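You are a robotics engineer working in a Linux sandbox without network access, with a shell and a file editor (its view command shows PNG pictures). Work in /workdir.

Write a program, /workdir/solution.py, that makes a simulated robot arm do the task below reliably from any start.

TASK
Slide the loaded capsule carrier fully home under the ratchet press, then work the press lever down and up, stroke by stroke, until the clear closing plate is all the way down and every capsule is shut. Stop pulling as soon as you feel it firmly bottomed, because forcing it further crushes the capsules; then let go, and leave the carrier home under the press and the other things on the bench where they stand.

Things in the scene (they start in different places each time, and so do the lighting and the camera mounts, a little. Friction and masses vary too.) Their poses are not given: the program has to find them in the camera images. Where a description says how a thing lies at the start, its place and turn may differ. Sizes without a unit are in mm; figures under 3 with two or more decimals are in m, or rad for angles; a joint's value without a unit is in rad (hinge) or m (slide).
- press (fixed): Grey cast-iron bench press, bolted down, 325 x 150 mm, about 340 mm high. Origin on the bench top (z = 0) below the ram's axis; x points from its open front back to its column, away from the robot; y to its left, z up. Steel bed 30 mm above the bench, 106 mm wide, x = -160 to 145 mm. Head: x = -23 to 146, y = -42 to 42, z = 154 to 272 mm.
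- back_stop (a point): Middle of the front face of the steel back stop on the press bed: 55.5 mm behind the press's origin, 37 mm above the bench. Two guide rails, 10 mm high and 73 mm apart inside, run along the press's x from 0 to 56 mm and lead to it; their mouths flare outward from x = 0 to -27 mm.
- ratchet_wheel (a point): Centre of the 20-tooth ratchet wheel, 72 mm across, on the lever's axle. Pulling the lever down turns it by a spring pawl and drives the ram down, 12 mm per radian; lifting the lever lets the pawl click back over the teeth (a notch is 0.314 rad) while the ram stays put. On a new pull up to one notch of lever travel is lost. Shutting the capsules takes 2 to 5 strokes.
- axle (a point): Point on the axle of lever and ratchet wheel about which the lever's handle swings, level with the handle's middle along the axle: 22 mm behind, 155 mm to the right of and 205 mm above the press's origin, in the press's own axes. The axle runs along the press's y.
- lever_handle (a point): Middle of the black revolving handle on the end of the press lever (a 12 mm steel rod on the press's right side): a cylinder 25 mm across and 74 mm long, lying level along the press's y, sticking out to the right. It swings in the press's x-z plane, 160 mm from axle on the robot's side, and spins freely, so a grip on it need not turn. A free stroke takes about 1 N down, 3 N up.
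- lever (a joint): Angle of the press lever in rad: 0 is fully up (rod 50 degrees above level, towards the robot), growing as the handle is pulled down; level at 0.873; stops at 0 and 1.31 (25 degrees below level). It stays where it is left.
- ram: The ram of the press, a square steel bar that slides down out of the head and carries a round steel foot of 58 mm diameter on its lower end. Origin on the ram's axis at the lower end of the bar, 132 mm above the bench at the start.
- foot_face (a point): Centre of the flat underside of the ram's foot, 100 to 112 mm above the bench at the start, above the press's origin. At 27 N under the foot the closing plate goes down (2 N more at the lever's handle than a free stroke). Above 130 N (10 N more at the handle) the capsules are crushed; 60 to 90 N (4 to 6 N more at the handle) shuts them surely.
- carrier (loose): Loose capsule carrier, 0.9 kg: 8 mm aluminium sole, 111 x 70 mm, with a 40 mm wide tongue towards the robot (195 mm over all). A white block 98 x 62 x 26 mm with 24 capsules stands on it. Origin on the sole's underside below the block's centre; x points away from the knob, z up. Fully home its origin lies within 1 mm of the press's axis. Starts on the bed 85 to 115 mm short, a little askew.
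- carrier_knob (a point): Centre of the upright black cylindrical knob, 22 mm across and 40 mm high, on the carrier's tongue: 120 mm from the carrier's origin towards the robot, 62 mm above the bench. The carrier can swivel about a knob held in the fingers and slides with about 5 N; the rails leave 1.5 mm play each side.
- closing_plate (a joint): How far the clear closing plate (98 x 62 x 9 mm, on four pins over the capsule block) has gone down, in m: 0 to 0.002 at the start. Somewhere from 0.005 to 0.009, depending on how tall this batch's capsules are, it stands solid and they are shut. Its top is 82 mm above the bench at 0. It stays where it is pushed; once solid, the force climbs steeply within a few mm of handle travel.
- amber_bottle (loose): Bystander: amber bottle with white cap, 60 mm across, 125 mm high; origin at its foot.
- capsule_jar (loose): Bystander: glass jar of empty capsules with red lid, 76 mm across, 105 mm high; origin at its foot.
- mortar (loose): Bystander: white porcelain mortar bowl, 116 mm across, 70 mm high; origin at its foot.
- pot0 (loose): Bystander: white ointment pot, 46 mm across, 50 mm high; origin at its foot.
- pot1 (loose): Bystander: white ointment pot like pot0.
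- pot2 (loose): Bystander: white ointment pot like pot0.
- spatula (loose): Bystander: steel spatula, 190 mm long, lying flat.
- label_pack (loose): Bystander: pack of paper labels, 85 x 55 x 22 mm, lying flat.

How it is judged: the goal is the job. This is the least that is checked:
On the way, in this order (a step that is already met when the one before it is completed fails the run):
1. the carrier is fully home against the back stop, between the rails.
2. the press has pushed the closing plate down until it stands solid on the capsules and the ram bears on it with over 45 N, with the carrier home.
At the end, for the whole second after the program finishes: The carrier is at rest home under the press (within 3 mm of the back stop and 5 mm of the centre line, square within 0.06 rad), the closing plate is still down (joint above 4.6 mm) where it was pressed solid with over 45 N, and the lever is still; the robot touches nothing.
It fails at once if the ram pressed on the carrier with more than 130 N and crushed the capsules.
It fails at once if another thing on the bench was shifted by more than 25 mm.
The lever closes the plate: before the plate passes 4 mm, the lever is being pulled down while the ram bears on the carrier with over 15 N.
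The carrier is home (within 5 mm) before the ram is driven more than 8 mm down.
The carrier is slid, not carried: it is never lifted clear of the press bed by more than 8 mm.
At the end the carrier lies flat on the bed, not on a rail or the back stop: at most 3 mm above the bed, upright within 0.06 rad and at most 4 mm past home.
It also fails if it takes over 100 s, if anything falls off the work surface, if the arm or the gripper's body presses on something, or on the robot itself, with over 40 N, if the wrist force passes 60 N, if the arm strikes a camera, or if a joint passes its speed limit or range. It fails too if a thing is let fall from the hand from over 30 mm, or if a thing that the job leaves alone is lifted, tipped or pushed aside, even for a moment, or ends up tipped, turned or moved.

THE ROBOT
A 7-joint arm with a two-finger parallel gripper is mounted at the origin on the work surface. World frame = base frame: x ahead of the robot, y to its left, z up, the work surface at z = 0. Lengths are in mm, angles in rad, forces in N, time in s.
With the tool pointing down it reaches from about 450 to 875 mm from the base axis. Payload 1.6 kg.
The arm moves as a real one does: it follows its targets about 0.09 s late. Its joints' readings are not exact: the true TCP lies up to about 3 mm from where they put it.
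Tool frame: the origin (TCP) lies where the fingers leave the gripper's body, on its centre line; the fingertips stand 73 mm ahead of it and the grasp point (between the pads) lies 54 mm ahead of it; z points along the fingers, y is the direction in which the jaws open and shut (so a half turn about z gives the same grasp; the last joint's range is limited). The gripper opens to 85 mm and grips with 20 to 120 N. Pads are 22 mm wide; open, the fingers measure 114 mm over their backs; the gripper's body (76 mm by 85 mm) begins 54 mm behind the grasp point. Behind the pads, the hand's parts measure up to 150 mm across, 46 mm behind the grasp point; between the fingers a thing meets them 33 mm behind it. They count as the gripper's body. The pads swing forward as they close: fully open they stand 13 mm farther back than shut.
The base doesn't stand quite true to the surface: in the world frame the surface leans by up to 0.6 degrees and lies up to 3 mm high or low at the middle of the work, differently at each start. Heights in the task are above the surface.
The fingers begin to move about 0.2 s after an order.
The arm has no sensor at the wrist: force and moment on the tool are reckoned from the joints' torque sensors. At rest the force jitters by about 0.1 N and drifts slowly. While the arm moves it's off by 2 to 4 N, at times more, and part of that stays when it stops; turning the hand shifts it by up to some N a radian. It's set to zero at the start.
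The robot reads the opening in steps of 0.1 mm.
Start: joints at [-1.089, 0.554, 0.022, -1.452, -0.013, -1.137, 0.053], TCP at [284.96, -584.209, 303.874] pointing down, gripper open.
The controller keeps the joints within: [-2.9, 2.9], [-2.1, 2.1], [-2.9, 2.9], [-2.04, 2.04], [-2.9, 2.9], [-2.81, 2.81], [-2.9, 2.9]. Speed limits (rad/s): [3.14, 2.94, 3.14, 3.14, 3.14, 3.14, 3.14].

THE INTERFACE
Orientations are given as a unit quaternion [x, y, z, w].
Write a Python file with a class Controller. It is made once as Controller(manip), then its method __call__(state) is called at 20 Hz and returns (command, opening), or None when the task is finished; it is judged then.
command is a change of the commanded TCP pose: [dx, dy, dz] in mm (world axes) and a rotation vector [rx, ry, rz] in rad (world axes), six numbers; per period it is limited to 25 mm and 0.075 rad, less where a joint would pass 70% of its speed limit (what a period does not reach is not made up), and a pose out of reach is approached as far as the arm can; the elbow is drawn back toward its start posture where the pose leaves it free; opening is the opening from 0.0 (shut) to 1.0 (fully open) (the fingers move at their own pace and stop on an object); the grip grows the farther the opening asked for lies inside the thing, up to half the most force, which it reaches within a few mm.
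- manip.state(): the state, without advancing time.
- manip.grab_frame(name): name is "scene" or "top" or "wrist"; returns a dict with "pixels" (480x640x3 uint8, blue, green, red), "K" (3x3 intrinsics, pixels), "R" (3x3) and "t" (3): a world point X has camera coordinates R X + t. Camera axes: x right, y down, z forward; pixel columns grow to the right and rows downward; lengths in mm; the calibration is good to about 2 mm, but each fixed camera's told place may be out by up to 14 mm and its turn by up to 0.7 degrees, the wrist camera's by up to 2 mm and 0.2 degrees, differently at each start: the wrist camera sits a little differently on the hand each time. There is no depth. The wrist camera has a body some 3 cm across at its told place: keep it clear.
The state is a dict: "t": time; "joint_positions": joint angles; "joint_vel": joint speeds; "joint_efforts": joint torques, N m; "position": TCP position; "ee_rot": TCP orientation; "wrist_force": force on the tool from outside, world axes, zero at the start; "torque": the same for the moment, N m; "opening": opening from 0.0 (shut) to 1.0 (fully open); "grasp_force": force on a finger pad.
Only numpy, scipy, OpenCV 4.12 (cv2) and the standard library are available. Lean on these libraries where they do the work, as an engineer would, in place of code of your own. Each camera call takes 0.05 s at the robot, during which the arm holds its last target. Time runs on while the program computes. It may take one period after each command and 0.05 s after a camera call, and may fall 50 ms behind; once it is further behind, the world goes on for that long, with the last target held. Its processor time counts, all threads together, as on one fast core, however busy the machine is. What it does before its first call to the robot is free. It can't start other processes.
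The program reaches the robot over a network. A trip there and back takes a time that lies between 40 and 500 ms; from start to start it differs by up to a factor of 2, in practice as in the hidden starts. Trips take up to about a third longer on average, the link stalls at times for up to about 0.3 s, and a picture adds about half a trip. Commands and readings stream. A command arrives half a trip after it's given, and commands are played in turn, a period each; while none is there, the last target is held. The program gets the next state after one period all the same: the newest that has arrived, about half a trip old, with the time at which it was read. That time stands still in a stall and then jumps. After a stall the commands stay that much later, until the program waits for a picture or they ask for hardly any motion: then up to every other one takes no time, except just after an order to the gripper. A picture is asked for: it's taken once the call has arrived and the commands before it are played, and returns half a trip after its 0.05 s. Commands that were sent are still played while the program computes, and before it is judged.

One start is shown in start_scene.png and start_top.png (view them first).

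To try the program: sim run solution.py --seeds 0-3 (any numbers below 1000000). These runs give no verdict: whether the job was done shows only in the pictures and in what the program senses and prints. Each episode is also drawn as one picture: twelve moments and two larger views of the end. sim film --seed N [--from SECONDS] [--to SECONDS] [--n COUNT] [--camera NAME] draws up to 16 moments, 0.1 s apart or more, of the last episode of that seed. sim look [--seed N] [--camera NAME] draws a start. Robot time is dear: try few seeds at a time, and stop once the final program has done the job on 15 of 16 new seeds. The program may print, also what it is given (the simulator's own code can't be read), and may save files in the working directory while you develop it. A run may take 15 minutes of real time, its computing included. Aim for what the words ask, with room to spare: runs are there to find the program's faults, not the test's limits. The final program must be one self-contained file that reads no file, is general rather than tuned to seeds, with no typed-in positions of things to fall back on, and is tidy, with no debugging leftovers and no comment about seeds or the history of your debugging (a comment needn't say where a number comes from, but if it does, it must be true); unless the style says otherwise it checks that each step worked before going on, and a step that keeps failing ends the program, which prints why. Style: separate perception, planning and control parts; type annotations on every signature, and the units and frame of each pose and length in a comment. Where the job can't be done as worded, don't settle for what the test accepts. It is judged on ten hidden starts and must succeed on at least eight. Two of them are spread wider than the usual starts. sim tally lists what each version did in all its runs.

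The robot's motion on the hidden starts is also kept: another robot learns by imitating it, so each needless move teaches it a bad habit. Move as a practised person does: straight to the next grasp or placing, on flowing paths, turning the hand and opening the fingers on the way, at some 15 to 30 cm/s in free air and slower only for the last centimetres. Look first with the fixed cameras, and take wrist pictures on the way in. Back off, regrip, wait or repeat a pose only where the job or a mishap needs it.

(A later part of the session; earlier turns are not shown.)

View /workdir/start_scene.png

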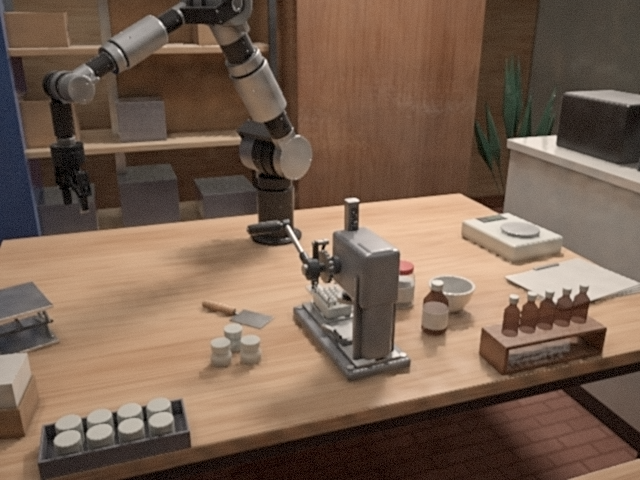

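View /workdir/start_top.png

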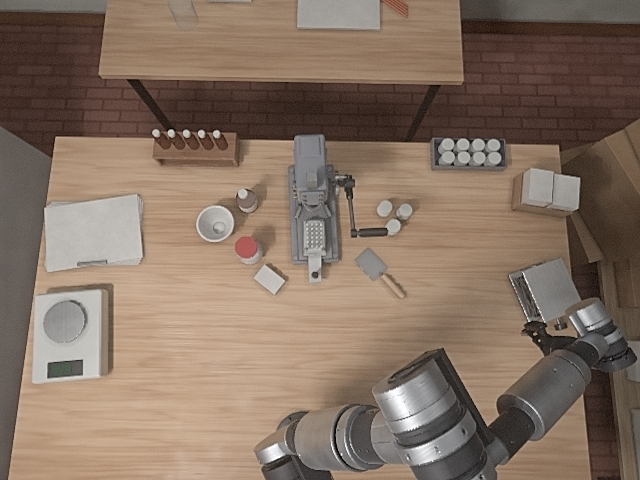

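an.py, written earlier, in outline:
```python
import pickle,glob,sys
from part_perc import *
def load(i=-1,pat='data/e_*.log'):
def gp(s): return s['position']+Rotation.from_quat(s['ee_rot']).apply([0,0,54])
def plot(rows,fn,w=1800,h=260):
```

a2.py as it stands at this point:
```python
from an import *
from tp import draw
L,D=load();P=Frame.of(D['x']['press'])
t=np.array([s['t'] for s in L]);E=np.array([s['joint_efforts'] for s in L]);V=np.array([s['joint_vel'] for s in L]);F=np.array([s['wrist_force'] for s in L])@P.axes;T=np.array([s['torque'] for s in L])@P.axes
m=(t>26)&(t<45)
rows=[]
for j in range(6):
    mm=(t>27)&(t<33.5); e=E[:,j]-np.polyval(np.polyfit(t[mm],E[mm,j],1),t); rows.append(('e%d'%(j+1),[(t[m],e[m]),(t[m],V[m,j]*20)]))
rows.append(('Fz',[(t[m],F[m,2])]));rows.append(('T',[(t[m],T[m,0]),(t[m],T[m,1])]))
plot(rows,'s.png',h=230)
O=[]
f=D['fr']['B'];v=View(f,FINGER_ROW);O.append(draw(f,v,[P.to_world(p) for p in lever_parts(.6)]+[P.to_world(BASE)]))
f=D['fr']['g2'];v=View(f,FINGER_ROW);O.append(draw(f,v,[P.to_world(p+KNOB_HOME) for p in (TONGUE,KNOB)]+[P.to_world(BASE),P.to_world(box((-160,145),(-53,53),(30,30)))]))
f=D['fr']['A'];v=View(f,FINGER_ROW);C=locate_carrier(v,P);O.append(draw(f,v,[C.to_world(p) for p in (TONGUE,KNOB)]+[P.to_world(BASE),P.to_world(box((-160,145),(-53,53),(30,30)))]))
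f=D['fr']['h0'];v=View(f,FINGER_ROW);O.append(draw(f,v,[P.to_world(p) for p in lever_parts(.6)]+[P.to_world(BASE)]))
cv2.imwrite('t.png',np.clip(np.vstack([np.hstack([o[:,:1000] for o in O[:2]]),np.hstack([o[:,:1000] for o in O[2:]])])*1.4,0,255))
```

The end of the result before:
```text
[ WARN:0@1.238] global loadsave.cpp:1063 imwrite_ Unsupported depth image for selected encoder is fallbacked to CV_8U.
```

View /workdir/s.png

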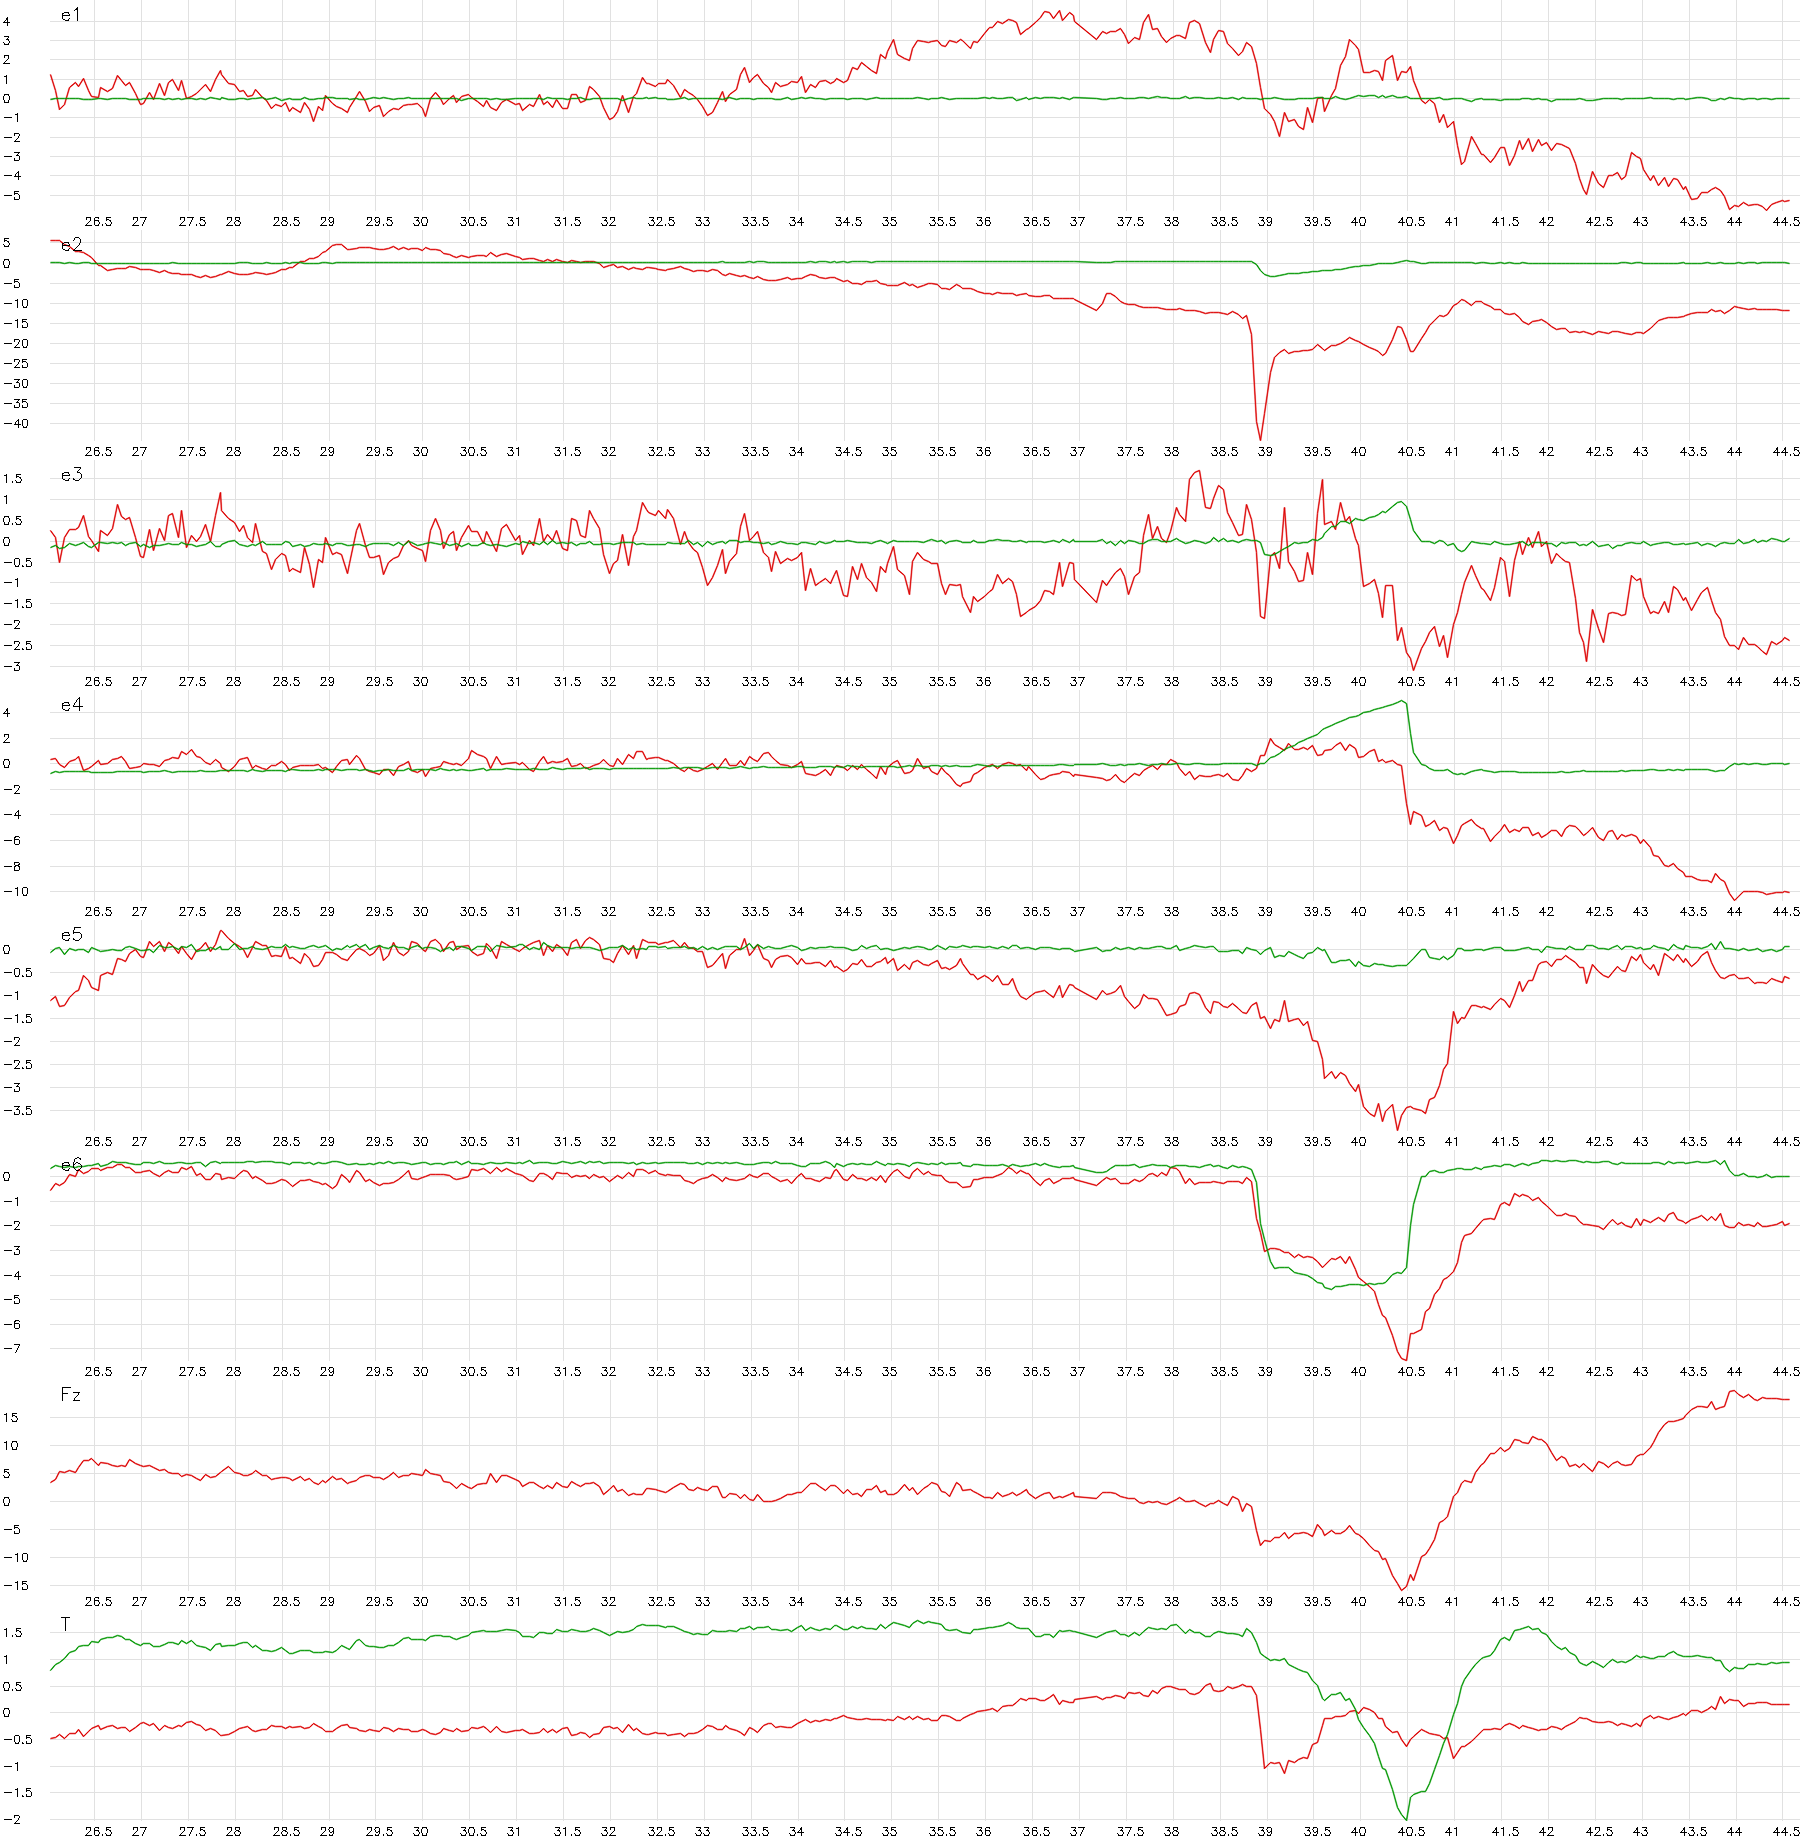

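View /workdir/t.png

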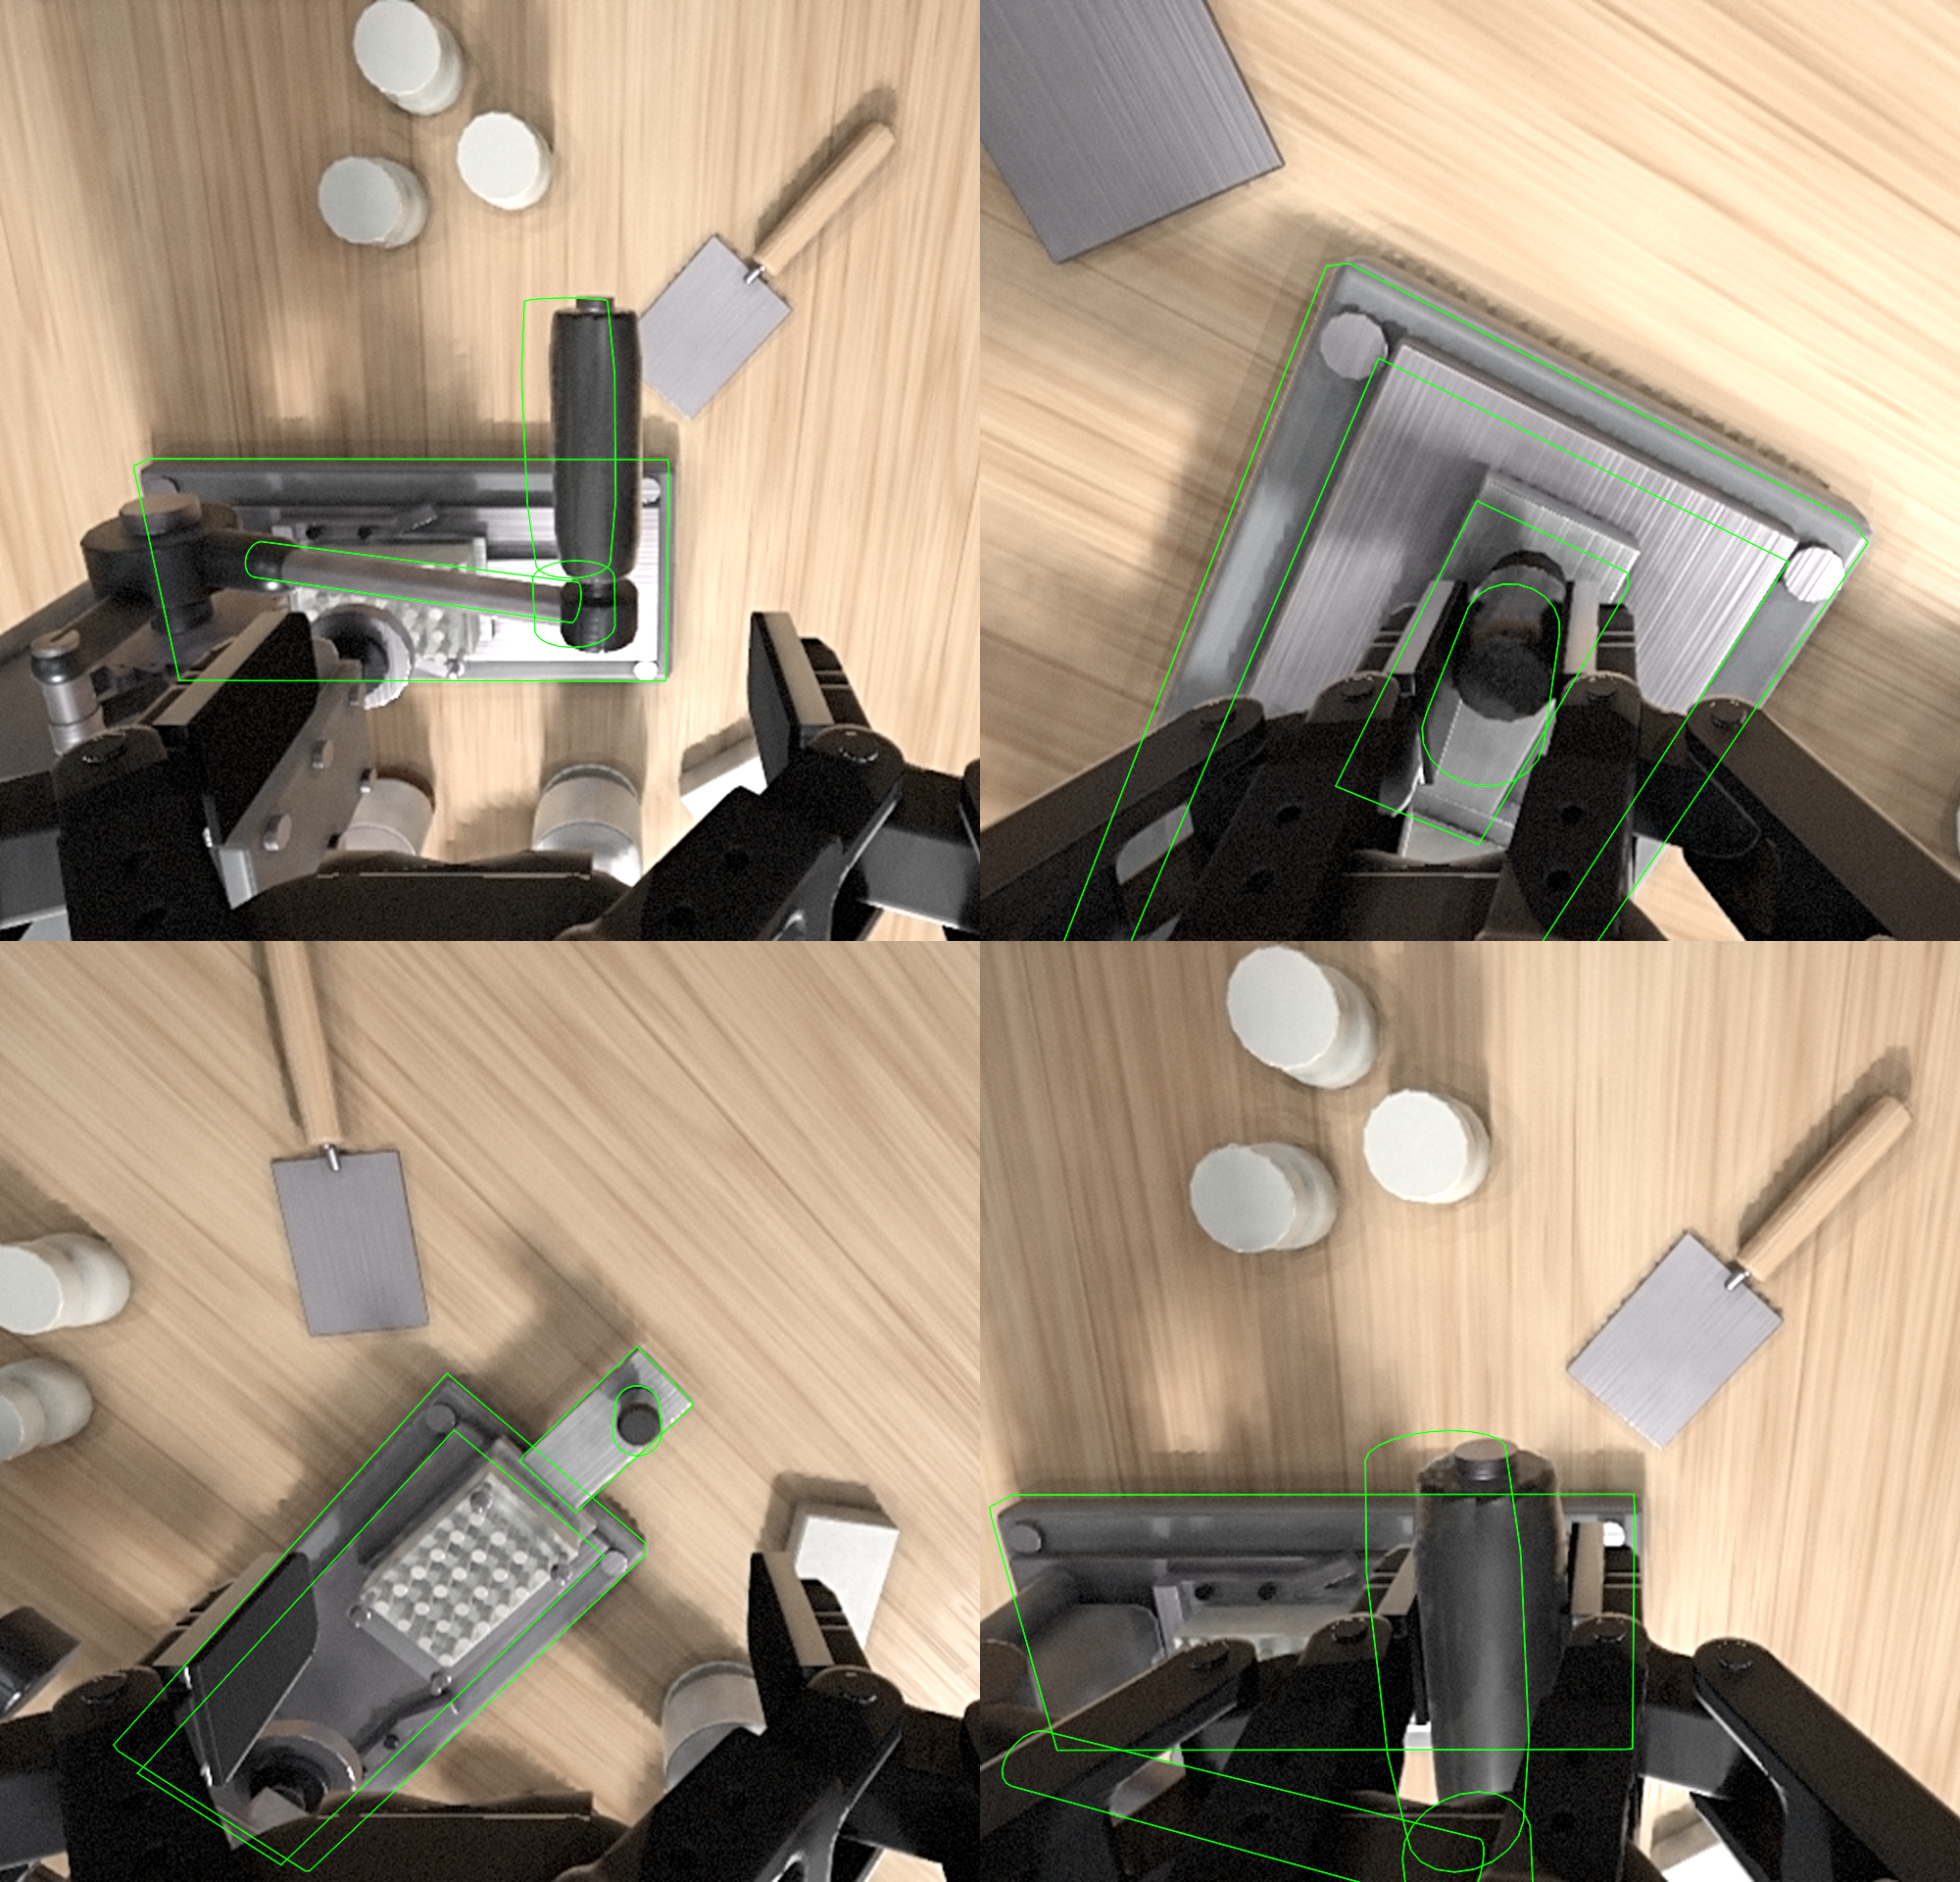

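```bash
cd /workdir; cat > a2.py <<'E'
from an import *
L,D=load();P=Frame.of(D['x']['press'])
t=np.array([s['t'] for s in L]);F=np.array([s['wrist_force'] for s in L])@P.axes;T=np.array([s['torque'] for s in L])@P.axes;G=P.from_world(np.array([gp(s) for s in L]))
Z=np.array([Rotation.from_quat(s['ee_rot']).apply([0,0,.054]) for s in L])@P.axes
Tg=T-np.cross(Z,F)
np.set_printoptions(precision=2)
for i in np.nonzero((t>3.5)&(t<10.3))[0][::3]: print(L[i]['tag'],'%.2f'%t[i],G[i],F[i],Tg[i],Z[i]/.054)
m=(t>17)&(t<43)
X=G[m][:,[0,2]];f=F[m][:,[0,2]]
def res(p): 
    d=X+f*p[2:4]*-1-p[:2]; return np.hypot(*d.T)-p[4]
r=least_squares(lambda p:res(np.r_[p,160]),[22,205,0,0]);print(r.x,r.fun.std())
r2=least_squares(lambda p:res(np.r_[p,0,0,160]),[22,205]);print(r2.x,r2.fun.std())
c=r.x[:2];d=X-c;q=LEVER_LEVEL-np.arctan2(d[:,1],-d[:,0]);print(q[0])
m=(t>17)&(t<46);d=G[m][:,[0,2]]-c;f=F[m][:,[0,2]];q=LEVER_LEVEL-np.arctan2(d[:,1],-d[:,0]);o=d/np.hypot(*d.T)[:,None];ft=f[:,0]*o[:,1]-f[:,1]*o[:,0]
tt=t[m];S=[(q[k]*160,ft[k]) for k in ((tt>a)&(tt<b) for a,b in((17,18.1),(19.7,23.8),(25.4,38.9),(40.5,46)))]
plot([('ft',S),('ft up',[(q[k]*160,ft[k]) for k in ((tt>a)&(tt<b) for a,b in((18.1,19.7),(23.8,25.4),(38.9,40.5)))]),('last',S[-1:])],'s.png',h=450)
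k=(tt>27)&(tt<33.5);e=ft[k]-ft[k].mean();print(e.std(),[round(float(np.mean(e[:-j]*e[j:])/e.var()),2) for j in range(1,12)])
E
python3 a2.py
```

View /workdir/s.png

```text
go 3.53 [-238.89   -8.37  174.12] [-0.29 -3.90 -0.37] [ 0.05 -0.12  0.16] [-0.17 -0.08 -0.98]
go 3.67 [-237.93   -1.68  137.63] [-1.02 -3.54 -2.08] [ 0.09 -0.22  0.14] [-0.21 -0.10 -0.97]
go 3.85 [-237.76    2.92  102.28] [-1.57 -2.65 -2.25] [ 0.10 -0.24  0.08] [-0.25 -0.12 -0.96]
go 3.99 [-237.31    3.51   90.55] [ 0.56 -3.71 -1.21] [ 0.10 -0.20  0.16] [-0.25 -0.12 -0.96]
close 4.13 [-236.37    3.49   83.75] [-0.44 -4.08 -0.92] [ 0.10 -0.21  0.16] [-0.25 -0.12 -0.96]
close 4.29 [-236.61    4.04   73.18] [-1.15 -3.26 -1.24] [ 0.10 -0.21  0.12] [-0.26 -0.12 -0.96]
close 4.44 [-237.33    4.17   69.36] [-1.53 -3.97  0.10] [ 0.09 -0.17  0.15] [-0.26 -0.12 -0.96]
close 4.59 [-237.21    4.24   69.47] [-1.54 -4.54  0.04] [ 0.09 -0.18  0.16] [-0.26 -0.12 -0.96]
close 4.73 [-237.15    4.32   69.72] [-2.93 -2.38 -0.42] [ 0.17 -0.04  0.08] [-0.26 -0.12 -0.96]
close 4.89 [-237.12    4.37   69.77] [-2.72 -2.07 -0.87] [ 0.14 -0.10  0.07] [-0.26 -0.12 -0.96]
close 5.04 [-237.11    4.37   69.80] [-2.66 -2.16 -1.27] [ 0.15 -0.14  0.07] [-0.26 -0.12 -0.96]
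close 5.19 [-237.12    4.38   69.79] [-2.40 -2.08 -1.44] [ 0.15 -0.14  0.06] [-0.26 -0.12 -0.96]
close 5.33 [-237.09    4.40   69.80] [-1.60 -1.69 -1.74] [ 0.15 -0.19  0.06] [-0.26 -0.12 -0.96]
close 5.49 [-237.05    4.44   69.82] [-1.38 -1.99 -1.86] [ 0.15 -0.17  0.07] [-0.26 -0.12 -0.96]
close 5.64 [-237.07    4.40   69.82] [-1.24 -2.03 -1.89] [ 0.15 -0.18  0.07] [-0.26 -0.12 -0.96]
close 5.78 [-237.05    4.39   69.83] [-1.15 -2.00 -1.79] [ 0.15 -0.18  0.07] [-0.26 -0.12 -0.96]
close 5.94 [-237.11    4.41   69.82] [-1.64 -2.47 -2.10] [ 0.15 -0.20  0.10] [-0.26 -0.12 -0.96]
close 6.08 [-237.11    4.41   69.82] [-1.40 -1.60 -1.85] [ 0.16 -0.15  0.06] [-0.26 -0.12 -0.96]
close 6.24 [-237.10    4.42   69.84] [-1.38 -1.62 -1.42] [ 0.17 -0.13  0.06] [-0.26 -0.12 -0.96]
close 6.37 [-237.11    4.41   69.82] [-1.33 -1.62 -1.53] [ 0.17 -0.13  0.06] [-0.26 -0.12 -0.96]
close 6.54 [-237.12    4.40   69.81] [-1.31 -1.50 -1.42] [ 0.16 -0.13  0.06] [-0.26 -0.12 -0.96]
close 6.69 [-237.09    4.41   69.88] [-2.16 -1.31  0.08] [ 0.09 -0.02  0.07] [-0.26 -0.12 -0.96]
close 6.85 [-237.11    4.39   69.89] [-2.13 -1.36 -0.07] [ 0.09 -0.02  0.06] [-0.26 -0.12 -0.96]
close 6.98 [-237.08    4.40   69.91] [-2.09 -1.26 -0.05] [ 0.09 -0.01  0.06] [-0.26 -0.12 -0.96]
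close 7.14 [-237.09    4.41   69.90] [-2.22 -1.33 -0.05] [ 0.08 -0.02  0.07] [-0.26 -0.12 -0.96]
close 7.30 [-237.11    4.40   69.89] [-2.18 -0.90  1.46] [ 0.10  0.02  0.05] [-0.26 -0.12 -0.96]
close 7.45 [-237.08    4.41   69.90] [-2.46 -0.93  1.98] [ 0.10  0.05  0.06] [-0.26 -0.12 -0.96]
close 7.59 [-237.09    4.41   69.91] [-2.46 -1.13  1.91] [ 0.11  0.05  0.06] [-0.26 -0.12 -0.96]
slide 8.03 [-237.11    4.41   69.90] [-2.39 -1.06  1.98] [ 0.10  0.04  0.05] [-0.26 -0.12 -0.96]
slide 8.18 [-236.77    4.40   69.93] [-2.96 -3.21 -2.41] [ 0.04  0.02  0.10] [-0.26 -0.12 -0.96]
slide 8.33 [-228.22    2.38   69.95] [-3.17 -4.16 -1.00] [-0.12  0.29  0.10] [-0.22 -0.11 -0.97]
slide 8.48 [-216.67    0.42   70.11] [-3.41 -2.14 -1.99] [-0.09  0.23  0.03] [-0.18 -0.09 -0.98]
slide 8.62 [-206.20   -0.68   70.11] [-4.49 -2.72  1.12] [-0.19  0.46  0.01] [-0.14 -0.07 -0.99]
slide 8.77 [-195.35   -0.77   70.11] [-3.62 -3.90  2.69] [-0.16  0.48  0.12] [-0.10 -0.05 -0.99]
slide 8.91 [-184.53   -0.71   70.08] [-6.41 -3.05  2.92] [-0.17  0.65  0.14] [-0.06 -0.03 -1.00]
slide 9.32 [-163.56   -0.55   70.16] [-4.84 -3.10  4.47] [-0.22  0.49  0.10] [-0.00 -0.00 -1.00]
slide 9.47 [-156.16   -0.50   70.32] [-3.82 -3.47 -2.54] [-0.23  0.42  0.11] [-0.00 -0.00 -1.00]
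slide 9.62 [-142.56   -0.55   70.35] [-5.15 -3.62  8.07] [-0.18  0.69  0.18] [ 0.00 -0.00 -1.00]
seat 10.00 [-125.32   -0.70   70.46] [-7.25 -2.51 14.57] [-0.13  0.89  0.22] [ 0.00  0.00 -1.00]
seat 10.16 [-125.31   -0.70   70.50] [-7.48 -3.12 11.36] [-0.22  0.97  0.22] [-0.00  0.00 -1.00]
[ 14.20 190.27  -0.01  -0.02] 0.025764664792704842
[  14.33  190.40] 0.11947072223709275
0.6005312524747184
0.7444429709323653 [0.62, 0.45, 0.35, 0.23, 0.19, 0.09, -0.04, -0.11, -0.21, -0.29, -0.26]
```

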